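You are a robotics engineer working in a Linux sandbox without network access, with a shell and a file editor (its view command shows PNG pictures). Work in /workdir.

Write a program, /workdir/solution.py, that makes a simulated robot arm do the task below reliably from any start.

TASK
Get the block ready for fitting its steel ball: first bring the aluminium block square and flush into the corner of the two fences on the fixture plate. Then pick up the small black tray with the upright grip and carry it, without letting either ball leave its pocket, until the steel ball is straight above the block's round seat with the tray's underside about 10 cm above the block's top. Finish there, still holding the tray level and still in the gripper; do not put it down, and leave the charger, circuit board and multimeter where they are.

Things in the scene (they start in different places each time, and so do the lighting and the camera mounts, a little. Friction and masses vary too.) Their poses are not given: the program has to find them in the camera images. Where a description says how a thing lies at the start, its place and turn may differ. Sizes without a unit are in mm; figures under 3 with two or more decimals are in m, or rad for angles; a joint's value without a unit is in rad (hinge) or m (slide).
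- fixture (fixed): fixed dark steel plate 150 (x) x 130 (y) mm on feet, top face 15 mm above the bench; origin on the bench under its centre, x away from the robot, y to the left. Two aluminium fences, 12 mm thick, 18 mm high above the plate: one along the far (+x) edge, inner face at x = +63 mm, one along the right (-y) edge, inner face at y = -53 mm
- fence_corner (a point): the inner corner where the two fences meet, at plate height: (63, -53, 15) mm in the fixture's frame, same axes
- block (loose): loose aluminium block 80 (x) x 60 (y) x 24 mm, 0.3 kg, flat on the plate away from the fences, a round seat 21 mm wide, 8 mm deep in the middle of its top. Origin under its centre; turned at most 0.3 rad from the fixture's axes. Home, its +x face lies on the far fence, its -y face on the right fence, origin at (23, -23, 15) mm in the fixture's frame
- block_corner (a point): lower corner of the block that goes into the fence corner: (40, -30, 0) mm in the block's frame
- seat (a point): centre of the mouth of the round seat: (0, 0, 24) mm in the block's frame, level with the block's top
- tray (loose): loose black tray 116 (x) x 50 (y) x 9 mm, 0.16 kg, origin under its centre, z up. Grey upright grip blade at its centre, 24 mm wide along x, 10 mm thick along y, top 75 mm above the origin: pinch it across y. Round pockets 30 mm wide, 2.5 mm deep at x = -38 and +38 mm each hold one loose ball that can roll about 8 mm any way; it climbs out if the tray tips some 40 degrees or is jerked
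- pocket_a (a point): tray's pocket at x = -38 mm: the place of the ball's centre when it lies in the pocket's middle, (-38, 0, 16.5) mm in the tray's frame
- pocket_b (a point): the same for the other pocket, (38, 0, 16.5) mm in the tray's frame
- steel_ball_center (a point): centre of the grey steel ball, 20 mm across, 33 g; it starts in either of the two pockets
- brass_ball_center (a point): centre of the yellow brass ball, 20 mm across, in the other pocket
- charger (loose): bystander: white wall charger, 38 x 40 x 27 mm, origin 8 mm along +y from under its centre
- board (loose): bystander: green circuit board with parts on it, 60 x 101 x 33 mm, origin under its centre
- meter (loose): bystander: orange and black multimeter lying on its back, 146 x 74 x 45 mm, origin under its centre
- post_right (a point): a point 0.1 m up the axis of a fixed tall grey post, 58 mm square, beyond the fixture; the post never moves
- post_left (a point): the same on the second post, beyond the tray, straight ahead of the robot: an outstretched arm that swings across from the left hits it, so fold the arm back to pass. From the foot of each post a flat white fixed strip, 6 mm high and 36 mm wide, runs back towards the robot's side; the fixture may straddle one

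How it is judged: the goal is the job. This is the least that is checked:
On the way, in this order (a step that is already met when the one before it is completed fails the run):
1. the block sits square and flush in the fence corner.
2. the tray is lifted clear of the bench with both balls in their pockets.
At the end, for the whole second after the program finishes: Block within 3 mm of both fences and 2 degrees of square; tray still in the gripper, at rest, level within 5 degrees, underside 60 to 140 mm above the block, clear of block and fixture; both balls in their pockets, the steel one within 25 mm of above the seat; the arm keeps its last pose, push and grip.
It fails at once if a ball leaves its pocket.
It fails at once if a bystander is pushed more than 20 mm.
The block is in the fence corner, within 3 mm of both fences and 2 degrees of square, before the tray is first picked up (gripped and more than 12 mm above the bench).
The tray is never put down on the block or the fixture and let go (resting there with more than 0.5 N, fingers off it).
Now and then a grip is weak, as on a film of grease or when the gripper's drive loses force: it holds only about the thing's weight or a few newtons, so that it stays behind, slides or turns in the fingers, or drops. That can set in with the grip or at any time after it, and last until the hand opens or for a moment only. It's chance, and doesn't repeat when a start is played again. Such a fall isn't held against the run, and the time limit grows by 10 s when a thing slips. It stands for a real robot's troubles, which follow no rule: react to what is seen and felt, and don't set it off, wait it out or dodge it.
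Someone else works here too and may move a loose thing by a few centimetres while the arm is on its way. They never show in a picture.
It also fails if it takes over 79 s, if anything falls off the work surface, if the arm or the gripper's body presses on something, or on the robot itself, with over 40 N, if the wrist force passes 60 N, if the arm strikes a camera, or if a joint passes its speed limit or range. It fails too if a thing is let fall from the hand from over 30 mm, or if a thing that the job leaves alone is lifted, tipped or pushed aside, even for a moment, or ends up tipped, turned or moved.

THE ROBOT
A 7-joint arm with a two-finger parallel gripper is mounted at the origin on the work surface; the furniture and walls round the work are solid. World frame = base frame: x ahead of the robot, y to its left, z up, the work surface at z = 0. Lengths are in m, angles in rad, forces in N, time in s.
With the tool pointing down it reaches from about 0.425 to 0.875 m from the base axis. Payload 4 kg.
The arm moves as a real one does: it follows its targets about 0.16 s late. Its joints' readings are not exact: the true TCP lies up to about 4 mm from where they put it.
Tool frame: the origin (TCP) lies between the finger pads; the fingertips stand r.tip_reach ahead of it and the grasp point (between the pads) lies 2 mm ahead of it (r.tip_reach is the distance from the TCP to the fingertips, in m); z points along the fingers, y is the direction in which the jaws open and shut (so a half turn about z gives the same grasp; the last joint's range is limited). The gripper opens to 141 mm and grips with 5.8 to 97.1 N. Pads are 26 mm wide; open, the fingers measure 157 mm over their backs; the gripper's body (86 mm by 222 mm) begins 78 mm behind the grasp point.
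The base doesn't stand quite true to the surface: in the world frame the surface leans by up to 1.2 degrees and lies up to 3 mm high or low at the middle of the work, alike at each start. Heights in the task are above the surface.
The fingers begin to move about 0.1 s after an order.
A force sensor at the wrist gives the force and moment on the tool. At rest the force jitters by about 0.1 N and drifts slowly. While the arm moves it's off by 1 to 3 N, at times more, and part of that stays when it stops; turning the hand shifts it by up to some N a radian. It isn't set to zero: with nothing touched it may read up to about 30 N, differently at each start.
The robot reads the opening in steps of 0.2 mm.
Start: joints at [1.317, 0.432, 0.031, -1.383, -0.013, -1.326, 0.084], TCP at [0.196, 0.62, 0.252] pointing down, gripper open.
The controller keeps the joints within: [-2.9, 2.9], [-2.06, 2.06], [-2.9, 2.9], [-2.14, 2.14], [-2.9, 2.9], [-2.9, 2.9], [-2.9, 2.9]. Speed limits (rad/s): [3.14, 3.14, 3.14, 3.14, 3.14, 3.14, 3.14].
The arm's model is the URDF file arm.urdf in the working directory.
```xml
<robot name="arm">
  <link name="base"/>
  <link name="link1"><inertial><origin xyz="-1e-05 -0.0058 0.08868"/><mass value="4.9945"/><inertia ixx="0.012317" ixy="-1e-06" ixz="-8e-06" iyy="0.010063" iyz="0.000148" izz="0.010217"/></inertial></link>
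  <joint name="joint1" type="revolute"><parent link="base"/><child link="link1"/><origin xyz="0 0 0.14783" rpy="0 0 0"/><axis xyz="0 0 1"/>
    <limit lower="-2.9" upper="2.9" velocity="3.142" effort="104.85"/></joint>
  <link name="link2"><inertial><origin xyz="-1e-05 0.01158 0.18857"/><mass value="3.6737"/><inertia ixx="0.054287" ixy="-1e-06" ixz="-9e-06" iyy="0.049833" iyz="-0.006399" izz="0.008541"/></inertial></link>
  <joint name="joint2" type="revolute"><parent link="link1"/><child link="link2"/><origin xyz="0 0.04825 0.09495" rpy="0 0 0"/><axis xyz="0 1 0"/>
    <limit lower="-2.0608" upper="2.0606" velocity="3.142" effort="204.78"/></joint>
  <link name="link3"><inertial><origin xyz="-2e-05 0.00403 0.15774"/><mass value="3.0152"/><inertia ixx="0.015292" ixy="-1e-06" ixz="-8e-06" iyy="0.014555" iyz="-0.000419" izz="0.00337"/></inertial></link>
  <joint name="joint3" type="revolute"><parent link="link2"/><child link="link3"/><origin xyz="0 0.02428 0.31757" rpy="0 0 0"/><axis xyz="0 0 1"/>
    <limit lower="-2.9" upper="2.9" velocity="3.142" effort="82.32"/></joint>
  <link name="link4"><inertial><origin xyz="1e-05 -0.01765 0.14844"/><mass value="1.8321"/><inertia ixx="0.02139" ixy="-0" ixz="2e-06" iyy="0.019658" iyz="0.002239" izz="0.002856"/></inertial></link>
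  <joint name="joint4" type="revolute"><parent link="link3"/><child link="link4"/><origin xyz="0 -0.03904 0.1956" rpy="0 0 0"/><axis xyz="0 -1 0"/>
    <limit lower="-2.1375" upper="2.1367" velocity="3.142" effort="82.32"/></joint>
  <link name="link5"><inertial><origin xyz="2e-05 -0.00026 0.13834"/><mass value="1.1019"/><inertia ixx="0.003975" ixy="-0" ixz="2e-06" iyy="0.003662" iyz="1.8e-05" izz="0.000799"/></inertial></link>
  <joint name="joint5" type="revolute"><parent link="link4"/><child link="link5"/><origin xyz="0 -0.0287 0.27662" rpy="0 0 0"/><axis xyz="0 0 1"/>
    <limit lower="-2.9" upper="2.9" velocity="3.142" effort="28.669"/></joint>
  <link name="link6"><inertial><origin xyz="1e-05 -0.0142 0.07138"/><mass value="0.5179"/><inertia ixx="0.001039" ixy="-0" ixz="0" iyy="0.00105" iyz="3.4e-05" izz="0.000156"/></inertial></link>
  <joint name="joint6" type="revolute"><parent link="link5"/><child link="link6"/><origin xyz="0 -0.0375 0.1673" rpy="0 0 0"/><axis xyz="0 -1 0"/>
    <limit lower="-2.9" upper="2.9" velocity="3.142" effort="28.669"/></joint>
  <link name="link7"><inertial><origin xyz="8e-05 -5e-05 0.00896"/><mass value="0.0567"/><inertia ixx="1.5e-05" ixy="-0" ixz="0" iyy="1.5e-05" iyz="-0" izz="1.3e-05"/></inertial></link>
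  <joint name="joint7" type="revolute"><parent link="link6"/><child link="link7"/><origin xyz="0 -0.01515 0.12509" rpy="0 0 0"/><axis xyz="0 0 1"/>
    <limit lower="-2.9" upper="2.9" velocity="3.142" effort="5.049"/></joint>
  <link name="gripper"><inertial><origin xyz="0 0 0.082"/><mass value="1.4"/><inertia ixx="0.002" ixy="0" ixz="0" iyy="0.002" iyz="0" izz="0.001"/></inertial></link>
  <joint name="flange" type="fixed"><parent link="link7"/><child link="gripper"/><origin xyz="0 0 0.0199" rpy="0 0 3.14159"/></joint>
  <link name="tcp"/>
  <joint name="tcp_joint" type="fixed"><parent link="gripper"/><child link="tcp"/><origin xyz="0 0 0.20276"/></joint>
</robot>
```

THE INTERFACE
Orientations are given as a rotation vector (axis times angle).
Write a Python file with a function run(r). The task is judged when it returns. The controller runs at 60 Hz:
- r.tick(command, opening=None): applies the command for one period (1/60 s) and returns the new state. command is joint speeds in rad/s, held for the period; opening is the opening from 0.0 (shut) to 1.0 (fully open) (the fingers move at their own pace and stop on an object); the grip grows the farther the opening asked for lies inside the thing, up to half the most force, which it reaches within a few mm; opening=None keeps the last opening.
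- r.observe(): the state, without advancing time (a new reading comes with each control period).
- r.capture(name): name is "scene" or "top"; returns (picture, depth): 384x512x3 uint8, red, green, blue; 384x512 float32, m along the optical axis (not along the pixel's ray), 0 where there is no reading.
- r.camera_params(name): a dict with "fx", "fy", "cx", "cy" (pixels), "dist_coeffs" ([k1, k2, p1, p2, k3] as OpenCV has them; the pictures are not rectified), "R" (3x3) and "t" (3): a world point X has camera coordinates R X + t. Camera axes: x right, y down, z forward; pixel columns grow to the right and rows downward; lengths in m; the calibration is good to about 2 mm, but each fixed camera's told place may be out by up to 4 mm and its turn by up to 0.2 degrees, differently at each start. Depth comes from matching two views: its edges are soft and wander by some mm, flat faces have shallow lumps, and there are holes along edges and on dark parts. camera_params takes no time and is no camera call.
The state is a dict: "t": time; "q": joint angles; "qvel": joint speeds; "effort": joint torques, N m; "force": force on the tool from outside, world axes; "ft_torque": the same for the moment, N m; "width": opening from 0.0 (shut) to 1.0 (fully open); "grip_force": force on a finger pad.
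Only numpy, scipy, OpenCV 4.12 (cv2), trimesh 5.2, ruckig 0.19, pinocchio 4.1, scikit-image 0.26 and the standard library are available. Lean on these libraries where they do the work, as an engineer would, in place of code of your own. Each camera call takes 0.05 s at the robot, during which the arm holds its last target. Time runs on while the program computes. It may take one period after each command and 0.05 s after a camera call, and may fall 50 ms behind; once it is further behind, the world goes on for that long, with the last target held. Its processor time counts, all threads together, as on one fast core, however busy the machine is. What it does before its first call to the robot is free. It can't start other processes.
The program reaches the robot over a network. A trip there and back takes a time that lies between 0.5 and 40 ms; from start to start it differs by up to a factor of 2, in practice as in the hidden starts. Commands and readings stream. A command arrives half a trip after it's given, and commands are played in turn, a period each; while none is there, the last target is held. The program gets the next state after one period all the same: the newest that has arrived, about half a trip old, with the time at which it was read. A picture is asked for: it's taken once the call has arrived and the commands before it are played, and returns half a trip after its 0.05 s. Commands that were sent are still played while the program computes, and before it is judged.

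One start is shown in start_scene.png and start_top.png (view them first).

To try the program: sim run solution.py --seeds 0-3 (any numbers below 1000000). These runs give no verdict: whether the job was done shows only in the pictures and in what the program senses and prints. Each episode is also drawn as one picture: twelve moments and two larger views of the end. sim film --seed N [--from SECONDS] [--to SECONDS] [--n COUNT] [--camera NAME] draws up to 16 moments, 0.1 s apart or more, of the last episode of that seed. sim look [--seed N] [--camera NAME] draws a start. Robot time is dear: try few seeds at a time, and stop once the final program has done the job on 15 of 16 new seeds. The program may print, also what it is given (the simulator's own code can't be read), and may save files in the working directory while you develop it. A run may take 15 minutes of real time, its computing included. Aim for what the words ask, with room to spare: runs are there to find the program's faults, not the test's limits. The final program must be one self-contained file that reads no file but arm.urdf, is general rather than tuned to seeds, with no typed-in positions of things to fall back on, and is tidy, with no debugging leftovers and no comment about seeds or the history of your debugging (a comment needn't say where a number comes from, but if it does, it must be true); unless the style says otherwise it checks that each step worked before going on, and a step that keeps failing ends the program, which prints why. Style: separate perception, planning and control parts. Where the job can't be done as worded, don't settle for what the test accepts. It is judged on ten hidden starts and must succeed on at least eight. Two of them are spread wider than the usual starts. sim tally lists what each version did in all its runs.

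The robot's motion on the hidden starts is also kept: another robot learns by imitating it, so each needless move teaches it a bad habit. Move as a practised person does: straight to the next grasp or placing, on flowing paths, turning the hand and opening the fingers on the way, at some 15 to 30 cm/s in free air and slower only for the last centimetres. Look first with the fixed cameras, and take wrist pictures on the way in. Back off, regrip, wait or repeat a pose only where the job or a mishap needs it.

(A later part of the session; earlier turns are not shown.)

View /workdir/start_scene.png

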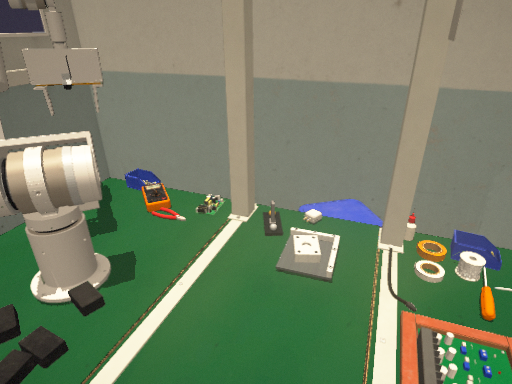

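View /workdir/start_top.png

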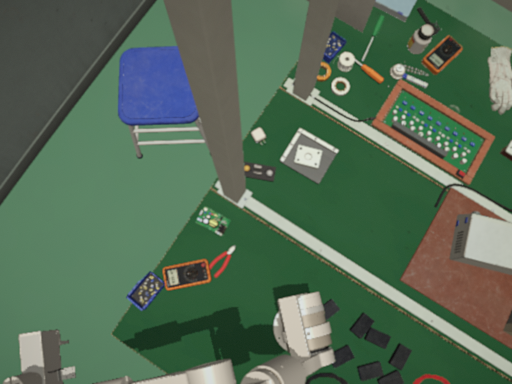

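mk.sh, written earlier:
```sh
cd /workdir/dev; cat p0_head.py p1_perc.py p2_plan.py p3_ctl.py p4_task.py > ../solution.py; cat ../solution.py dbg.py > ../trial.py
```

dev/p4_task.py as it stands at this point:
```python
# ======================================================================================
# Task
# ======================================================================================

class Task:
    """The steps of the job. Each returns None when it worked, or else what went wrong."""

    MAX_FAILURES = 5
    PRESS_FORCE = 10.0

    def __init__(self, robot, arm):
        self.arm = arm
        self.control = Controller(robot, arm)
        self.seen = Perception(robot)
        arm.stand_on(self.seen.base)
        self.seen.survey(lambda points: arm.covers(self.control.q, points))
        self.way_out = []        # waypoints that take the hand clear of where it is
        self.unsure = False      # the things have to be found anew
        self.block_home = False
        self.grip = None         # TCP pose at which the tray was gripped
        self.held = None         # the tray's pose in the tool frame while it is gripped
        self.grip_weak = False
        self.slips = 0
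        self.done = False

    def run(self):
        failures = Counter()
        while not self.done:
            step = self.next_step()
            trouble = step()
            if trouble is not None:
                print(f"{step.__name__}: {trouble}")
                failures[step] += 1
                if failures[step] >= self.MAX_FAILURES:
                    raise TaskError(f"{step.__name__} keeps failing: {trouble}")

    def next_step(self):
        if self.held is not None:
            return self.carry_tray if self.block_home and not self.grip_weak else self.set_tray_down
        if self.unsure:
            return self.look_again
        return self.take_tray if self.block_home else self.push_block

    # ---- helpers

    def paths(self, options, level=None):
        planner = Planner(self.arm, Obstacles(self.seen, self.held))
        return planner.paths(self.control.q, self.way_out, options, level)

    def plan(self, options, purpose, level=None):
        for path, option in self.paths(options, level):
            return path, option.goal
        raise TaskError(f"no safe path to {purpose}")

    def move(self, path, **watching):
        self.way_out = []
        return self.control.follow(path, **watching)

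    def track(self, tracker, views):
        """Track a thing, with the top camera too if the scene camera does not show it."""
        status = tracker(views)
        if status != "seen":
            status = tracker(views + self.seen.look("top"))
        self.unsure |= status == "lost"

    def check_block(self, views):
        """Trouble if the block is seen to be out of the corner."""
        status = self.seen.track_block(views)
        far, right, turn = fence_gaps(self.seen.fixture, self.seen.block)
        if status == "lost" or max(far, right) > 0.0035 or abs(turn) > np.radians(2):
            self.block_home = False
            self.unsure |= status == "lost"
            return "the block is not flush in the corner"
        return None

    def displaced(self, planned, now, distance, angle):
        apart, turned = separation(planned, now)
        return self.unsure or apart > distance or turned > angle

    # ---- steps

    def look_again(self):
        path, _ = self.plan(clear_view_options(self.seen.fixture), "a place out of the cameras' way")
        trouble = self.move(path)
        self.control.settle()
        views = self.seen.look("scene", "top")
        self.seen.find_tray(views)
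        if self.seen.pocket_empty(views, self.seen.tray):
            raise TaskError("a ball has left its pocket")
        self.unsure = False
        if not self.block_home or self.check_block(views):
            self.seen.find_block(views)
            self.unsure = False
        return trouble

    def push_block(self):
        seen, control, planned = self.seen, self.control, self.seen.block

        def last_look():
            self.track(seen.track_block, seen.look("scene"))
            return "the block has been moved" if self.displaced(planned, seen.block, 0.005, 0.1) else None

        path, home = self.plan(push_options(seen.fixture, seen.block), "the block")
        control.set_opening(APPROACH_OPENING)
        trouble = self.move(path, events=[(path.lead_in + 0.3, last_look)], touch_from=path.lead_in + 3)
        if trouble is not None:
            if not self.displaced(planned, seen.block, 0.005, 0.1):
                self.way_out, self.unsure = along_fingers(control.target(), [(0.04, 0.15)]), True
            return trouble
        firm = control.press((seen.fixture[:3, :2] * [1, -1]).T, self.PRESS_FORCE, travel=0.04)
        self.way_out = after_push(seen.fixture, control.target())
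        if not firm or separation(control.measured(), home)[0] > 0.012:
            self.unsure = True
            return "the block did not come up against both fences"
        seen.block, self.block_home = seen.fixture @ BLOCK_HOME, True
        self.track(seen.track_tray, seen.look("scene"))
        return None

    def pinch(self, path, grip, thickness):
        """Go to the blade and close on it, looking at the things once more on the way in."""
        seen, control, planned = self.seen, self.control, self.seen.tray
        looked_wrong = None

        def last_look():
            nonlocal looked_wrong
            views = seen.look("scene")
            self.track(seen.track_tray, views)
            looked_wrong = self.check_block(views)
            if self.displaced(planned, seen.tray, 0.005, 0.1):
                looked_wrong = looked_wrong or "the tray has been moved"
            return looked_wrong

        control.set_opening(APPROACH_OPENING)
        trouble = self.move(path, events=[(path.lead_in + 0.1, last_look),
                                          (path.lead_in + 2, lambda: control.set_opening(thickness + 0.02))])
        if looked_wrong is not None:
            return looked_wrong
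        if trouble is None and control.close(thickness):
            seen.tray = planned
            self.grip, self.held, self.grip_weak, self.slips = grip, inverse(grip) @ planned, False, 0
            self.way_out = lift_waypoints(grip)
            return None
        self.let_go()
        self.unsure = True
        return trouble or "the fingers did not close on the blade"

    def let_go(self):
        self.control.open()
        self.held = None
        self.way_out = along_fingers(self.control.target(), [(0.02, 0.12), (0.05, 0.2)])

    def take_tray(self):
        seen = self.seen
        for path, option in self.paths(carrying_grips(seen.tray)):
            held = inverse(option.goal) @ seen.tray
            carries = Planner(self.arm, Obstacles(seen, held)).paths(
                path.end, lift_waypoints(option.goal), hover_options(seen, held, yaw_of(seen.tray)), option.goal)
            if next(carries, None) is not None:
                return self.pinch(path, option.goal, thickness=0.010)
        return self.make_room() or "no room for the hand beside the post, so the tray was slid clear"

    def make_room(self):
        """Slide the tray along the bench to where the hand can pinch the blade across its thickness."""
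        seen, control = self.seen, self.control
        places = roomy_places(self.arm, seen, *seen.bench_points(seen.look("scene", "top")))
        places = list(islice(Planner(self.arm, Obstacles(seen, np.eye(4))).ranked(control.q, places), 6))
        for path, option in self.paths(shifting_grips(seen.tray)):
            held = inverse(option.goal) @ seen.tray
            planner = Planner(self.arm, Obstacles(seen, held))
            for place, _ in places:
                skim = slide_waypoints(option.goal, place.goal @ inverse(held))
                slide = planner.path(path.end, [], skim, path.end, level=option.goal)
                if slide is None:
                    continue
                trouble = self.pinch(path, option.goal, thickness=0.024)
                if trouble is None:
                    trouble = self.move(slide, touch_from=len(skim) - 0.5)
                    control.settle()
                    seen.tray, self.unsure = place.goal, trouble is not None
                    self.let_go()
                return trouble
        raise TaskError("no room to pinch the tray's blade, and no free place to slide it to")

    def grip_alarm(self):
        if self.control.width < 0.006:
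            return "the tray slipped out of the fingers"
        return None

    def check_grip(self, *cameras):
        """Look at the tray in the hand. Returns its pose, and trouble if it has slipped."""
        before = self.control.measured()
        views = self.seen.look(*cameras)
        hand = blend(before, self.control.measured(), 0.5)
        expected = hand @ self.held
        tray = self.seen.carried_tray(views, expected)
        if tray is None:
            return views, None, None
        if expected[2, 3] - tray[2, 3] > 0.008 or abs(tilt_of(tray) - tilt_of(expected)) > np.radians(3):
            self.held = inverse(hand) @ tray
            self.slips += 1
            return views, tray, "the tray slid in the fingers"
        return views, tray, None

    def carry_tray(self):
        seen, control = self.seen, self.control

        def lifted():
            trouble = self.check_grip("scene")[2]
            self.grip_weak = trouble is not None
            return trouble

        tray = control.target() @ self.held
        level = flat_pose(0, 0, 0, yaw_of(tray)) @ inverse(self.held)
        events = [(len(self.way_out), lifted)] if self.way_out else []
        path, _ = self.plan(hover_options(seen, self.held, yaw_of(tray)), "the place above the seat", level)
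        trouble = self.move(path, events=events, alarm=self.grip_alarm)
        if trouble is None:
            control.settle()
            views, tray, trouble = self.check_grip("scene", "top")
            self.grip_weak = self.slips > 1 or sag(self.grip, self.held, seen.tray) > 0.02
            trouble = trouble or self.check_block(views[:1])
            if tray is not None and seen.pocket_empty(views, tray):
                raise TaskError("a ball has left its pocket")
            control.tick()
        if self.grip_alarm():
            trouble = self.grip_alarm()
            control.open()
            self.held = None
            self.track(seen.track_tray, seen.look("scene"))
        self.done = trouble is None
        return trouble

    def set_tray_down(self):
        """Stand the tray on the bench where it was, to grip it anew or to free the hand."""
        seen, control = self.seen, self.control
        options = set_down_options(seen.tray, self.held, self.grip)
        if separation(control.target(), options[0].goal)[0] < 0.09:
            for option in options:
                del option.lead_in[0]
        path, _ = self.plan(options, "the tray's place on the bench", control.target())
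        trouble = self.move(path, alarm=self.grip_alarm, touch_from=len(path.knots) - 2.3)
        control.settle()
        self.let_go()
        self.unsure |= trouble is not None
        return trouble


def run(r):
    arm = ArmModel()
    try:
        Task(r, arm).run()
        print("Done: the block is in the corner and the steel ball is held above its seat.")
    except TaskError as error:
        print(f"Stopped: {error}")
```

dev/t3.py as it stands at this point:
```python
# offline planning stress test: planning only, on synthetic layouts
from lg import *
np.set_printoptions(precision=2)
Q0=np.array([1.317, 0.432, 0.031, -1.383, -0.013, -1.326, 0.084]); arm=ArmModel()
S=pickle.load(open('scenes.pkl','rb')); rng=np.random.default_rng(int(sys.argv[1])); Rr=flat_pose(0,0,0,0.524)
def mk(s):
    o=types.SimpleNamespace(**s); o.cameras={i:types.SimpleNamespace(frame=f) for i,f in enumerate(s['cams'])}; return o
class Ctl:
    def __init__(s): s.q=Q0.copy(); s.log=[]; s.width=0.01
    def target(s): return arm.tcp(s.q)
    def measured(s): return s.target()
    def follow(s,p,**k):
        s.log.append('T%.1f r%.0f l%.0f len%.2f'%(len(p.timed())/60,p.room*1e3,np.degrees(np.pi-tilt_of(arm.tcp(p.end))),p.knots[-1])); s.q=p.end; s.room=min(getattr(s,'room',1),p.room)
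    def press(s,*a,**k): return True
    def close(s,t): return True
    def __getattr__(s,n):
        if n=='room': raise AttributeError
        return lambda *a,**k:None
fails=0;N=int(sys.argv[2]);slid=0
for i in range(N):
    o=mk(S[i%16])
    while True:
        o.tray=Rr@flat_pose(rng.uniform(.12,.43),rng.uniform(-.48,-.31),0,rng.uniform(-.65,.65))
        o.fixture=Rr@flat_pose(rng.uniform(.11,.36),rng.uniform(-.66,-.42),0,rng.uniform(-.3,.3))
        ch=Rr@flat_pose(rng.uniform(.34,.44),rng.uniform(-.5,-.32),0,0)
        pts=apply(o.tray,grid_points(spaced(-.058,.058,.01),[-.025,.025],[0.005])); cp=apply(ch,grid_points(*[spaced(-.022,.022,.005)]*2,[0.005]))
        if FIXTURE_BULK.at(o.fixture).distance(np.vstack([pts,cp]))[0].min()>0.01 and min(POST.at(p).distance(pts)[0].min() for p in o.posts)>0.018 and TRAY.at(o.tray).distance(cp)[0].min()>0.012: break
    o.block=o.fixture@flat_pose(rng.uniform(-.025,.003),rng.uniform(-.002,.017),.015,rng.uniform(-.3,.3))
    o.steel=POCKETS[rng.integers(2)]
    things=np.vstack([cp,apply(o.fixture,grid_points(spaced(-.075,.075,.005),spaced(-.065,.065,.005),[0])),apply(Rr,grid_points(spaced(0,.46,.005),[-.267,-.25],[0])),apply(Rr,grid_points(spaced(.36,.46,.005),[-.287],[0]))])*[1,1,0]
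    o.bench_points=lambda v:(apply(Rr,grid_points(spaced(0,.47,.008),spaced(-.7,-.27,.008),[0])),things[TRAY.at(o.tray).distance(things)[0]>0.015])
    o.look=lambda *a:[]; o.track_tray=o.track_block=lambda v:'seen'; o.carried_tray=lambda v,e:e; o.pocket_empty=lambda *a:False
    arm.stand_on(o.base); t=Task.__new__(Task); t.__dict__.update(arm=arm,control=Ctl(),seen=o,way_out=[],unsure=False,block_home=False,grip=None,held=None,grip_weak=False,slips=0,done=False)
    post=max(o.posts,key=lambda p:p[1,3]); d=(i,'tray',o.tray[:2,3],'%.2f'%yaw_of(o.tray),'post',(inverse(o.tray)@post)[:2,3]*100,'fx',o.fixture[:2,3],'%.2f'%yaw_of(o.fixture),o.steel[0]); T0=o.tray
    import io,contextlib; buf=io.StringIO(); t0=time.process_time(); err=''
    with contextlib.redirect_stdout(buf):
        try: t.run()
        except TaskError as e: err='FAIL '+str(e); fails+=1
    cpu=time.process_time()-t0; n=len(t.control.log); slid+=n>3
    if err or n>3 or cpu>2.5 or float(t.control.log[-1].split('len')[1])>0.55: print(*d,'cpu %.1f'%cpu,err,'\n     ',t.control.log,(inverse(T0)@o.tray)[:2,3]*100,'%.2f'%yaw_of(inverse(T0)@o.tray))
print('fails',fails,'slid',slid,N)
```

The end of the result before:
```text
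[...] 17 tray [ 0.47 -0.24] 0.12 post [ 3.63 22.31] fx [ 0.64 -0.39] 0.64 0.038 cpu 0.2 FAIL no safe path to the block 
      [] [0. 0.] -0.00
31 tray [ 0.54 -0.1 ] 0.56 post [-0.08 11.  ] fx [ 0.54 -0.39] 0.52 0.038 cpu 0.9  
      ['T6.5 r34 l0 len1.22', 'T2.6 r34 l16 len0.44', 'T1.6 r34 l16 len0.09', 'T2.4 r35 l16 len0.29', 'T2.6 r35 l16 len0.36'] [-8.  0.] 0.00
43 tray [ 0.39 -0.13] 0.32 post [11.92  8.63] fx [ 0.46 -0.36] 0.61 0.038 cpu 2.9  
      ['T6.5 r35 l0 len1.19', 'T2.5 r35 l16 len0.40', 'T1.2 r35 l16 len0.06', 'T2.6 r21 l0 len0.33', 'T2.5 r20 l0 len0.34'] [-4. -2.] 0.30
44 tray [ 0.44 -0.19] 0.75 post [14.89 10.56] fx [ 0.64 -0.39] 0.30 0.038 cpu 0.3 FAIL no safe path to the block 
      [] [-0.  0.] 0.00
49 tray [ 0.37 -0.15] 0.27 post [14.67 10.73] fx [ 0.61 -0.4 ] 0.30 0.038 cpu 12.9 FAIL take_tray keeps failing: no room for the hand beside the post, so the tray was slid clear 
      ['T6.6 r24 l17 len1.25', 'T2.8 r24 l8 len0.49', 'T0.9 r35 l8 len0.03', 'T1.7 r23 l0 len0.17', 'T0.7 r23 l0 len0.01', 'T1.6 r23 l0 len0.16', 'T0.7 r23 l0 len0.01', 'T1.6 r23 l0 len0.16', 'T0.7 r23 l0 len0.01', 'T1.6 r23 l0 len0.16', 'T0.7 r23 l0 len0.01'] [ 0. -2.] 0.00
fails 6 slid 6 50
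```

```bash
cd /workdir/dev; python - <<'E'
s=open('p4_task.py').read()
a=s.index("    def take_tray"); b=s.index("        for path, option in self.paths(shifting_grips")
s=s[:a]+'''    def can_carry(self, tray, grip, q):
        """Whether the tray, gripped so with the joints at q, can be brought above the seat."""
        held = inverse(grip) @ tray
        options = hover_options(self.seen, held, yaw_of(tray))
        planner = Planner(self.arm, Obstacles(self.seen, held))
        return any(planner.paths(q, lift_waypoints(grip), options, level=grip))

    def take_tray(self):
        tray = self.seen.tray
        for path, option in self.paths(carrying_grips(tray)):
            if self.can_carry(tray, option.goal, path.end):
                return self.pinch(path, option.goal, thickness=0.010)
        return self.make_room() or "no room for the hand beside the post, so the tray was slid clear"

    def make_room(self):
        """Slide the tray along the bench to where the hand can pinch the blade across its thickness."""
        seen, control = self.seen, self.control
        grips = roomy_places(self.arm, seen, *seen.bench_points(seen.look("scene", "top")))
        grips = islice(Planner(self.arm, Obstacles(seen, np.eye(4))).ranked(control.q, grips), 40)
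        places = list(islice((option.goal for option, q in grips
                              if self.can_carry(option.goal, option.lead_in[-1].pose, q)), 4))
'''+s[b:]
s=s.replace("for place, _ in places:","for place in places:").replace("place.goal","place")
open('p4_task.py','w').write(s)
s=open('t3.py').read()
s=s.replace("        if FIXTURE_BULK","        fp=apply(o.fixture,grid_points(spaced(-.075,.075,.01),spaced(-.065,.065,.01),[0]))\n        if min(POST.at(p).distance(fp)[0].min() for p in o.posts)>0.022 and FIXTURE_BULK")
open('t3.py','w').write(s)
E
sh mk.sh; export OMP_NUM_THREADS=1 OPENBLAS_NUM_THREADS=1; for k in 1 2 3 4; do python t3.py $k 60 > o$k.txt 2>&1 & done; wait; cat o1.txt o2.txt o3.txt o4.txt
```

```text
0 tray [ 0.54 -0.1 ] 0.58 post [ 0.03 10.93] fx [ 0.47 -0.45] 0.81 0.038 cpu 2.8  
      ['T6.7 r35 l0 len1.27', 'T3.0 r34 l16 len0.54', 'T1.2 r34 l16 len0.06', 'T2.4 r23 l8 len0.30', 'T2.9 r21 l8 len0.42'] [-4. -2.] 0.30
27 tray [ 0.53 -0.09] 0.24 post [-2.86  8.83] fx [ 0.38 -0.33] 0.65 -0.038 cpu 2.5  
      ['T6.0 r35 l0 len1.11', 'T2.8 r33 l16 len0.48', 'T1.6 r29 l16 len0.08', 'T2.4 r32 l16 len0.29', 'T2.1 r30 l16 len0.25'] [-6. -4.] 0.30
37 tray [ 0.41 -0.12] 0.26 post [9.36 8.89] fx [ 0.45 -0.33] 0.63 -0.038 cpu 7.0  
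      ['T6.2 r35 l0 len1.12', 'T2.5 r35 l16 len0.39', 'T1.0 r32 l16 len0.04', 'T2.1 r35 l24 len0.26', 'T2.3 r35 l24 len0.30'] [ 0. -2.] 0.30
fails 0 slid 3 60
37 tray [ 0.52 -0.1 ] -0.10 post [-4.62  9.09] fx [ 0.41 -0.48] 0.53 0.038 cpu 3.0  
      ['T6.5 r35 l0 len1.26', 'T3.0 r35 l16 len0.56', 'T2.1 r26 l16 len0.12', 'T2.8 r34 l0 len0.36', 'T2.7 r34 l0 len0.37'] [ -6. -10.] -0.00
54 tray [ 0.52 -0.12] -0.12 post [-5.07 10.27] fx [ 0.34 -0.3 ] 0.57 -0.038 cpu 2.7  
      ['T6.3 r35 l0 len1.13', 'T2.7 r34 l16 len0.46', 'T1.8 r34 l16 len0.10', 'T2.9 r32 l0 len0.38', 'T1.9 r32 l0 len0.22'] [-4. -8.] 0.00
fails 0 slid 2 60
18 tray [ 0.52 -0.11] -0.09 post [-4.93  9.85] fx [ 0.56 -0.42] 0.23 0.038 cpu 2.7  
      ['T6.6 r29 l0 len1.26', 'T2.8 r29 l16 len0.48', 'T1.5 r33 l16 len0.08', 'T2.4 r35 l16 len0.28', 'T2.8 r34 l16 len0.40'] [-4. -4.] 0.60
22 tray [ 0.49 -0.1 ] 0.31 post [2.08 9.32] fx [ 0.51 -0.42] 0.57 0.038 cpu 2.9  
      ['T6.7 r35 l0 len1.24', 'T2.8 r26 l16 len0.48', 'T1.1 r26 l16 len0.05', 'T2.4 r29 l16 len0.30', 'T2.8 r24 l16 len0.41'] [-2. -2.] 0.30
25 tray [ 0.4  -0.14] 0.11 post [ 9.37 11.77] fx [ 0.42 -0.38] 0.53 0.038 cpu 4.1  
      ['T6.7 r35 l0 len1.21', 'T2.5 r35 l16 len0.41', 'T1.2 r35 l16 len0.05', 'T2.4 r21 l0 len0.30', 'T2.3 r22 l0 len0.29'] [-2. -4.] 0.00
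27 tray [ 0.39 -0.13] 0.32 post [11.92  8.63] fx [ 0.46 -0.36] 0.61 -0.038 cpu 4.7  
      ['T6.5 r35 l0 len1.19', 'T2.5 r35 l16 len0.40', 'T1.2 r35 l16 len0.06', 'T2.6 r21 l0 len0.33', 'T2.5 r20 l0 len0.33'] [-4. -2.] 0.30
35 tray [ 0.42 -0.12] 0.24 post [8.21 9.02] fx [ 0.45 -0.31] 0.58 -0.038 cpu 4.8  
      ['T6.3 r35 l0 len1.13', 'T2.4 r35 l16 len0.37', 'T1.1 r30 l16 len0.05', 'T2.3 r35 l16 len0.27', 'T2.2 r35 l16 len0.28'] [-0. -4.] -0.00
40 tray [ 0.32 -0.18] 0.74 post [23.21  1.43] fx [ 0.46 -0.5 ] 0.37 0.038 cpu 2.3  
      ['T6.8 r35 l0 len1.30', 'T2.9 r32 l8 len0.52', 'T5.6 r13 l8 len0.91'] [0. 0.] 0.00
46 tray [ 0.53 -0.09] 0.01 post [-5.2   8.86] fx [ 0.49 -0.41] 0.79 0.038 cpu 2.8  
      ['T6.4 r35 l0 len1.22', 'T2.8 r34 l16 len0.49', 'T2.3 r24 l16 len0.13', 'T2.8 r31 l0 len0.36', 'T2.3 r31 l0 len0.30'] [ -8. -10.] 0.00
47 tray [ 0.49 -0.11] 0.19 post [0.78 9.57] fx [ 0.5  -0.42] 0.36 -0.038 cpu 3.5  
      ['T6.5 r35 l0 len1.22', 'T2.7 r24 l16 len0.47', 'T1.1 r24 l16 len0.05', 'T2.4 r31 l16 len0.29', 'T2.7 r27 l16 len0.38'] [ 0. -2.] 0.60
57 tray [ 0.45 -0.11] -0.04 post [ 2.86 10.28] fx [ 0.47 -0.45] 0.75 -0.038 cpu 3.1  
      ['T6.9 r35 l0 len1.28', 'T2.9 r35 l16 len0.51', 'T1.2 r35 l16 len0.06', 'T2.5 r35 l16 len0.30', 'T2.8 r35 l16 len0.40'] [ 0. -4.] 0.30
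fails 0 slid 8 60
20 tray [ 0.34 -0.17] 0.70 post [21.09  2.76] fx [ 0.43 -0.44] 0.71 -0.038 cpu 8.9  
      ['T6.6 r35 l0 len1.26', 'T2.7 r34 l0 len0.46', 'T0.7 r35 l0 len0.01', 'T2.3 r35 l8 len0.28', 'T2.8 r35 l8 len0.39'] [0. 0.] -0.00
27 tray [ 0.38 -0.15] 0.35 post [14.19  9.2 ] fx [ 0.45 -0.26] 0.28 0.038 cpu 8.0  
      ['T6.0 r35 l0 len1.06', 'T2.1 r30 l8 len0.28', 'T1.5 r30 l8 len0.08', 'T2.3 r35 l0 len0.27', 'T2.0 r35 l0 len0.25'] [-6. -2.] 0.30
28 tray [ 0.49 -0.1 ] 0.52 post [3.32 8.15] fx [ 0.47 -0.49] 0.46 0.038 cpu 2.8  
      ['T6.7 r35 l0 len1.27', 'T3.1 r34 l16 len0.59', 'T1.1 r27 l16 len0.05', 'T2.4 r26 l16 len0.30', 'T3.2 r20 l16 len0.49'] [-4.  0.] 0.00
34 tray [ 0.45 -0.12] -0.12 post [ 1.88 12.11] fx [ 0.43 -0.46] 0.60 0.038 cpu 3.1  
      ['T6.8 r35 l0 len1.28', 'T2.9 r35 l16 len0.51', 'T1.4 r35 l16 len0.07', 'T2.8 r28 l0 len0.37', 'T2.6 r28 l0 len0.36'] [ 2. -6.] -0.00
42 tray [ 0.47 -0.11] -0.07 post [ 0.4  10.16] fx [ 0.49 -0.41] 0.49 -0.038 cpu 3.2  
      ['T6.4 r35 l0 len1.21', 'T2.7 r29 l16 len0.48', 'T1.2 r29 l16 len0.05', 'T2.5 r30 l16 len0.30', 'T2.6 r25 l16 len0.37'] [ 0. -2.] 0.60
fails 0 slid 5 60
```

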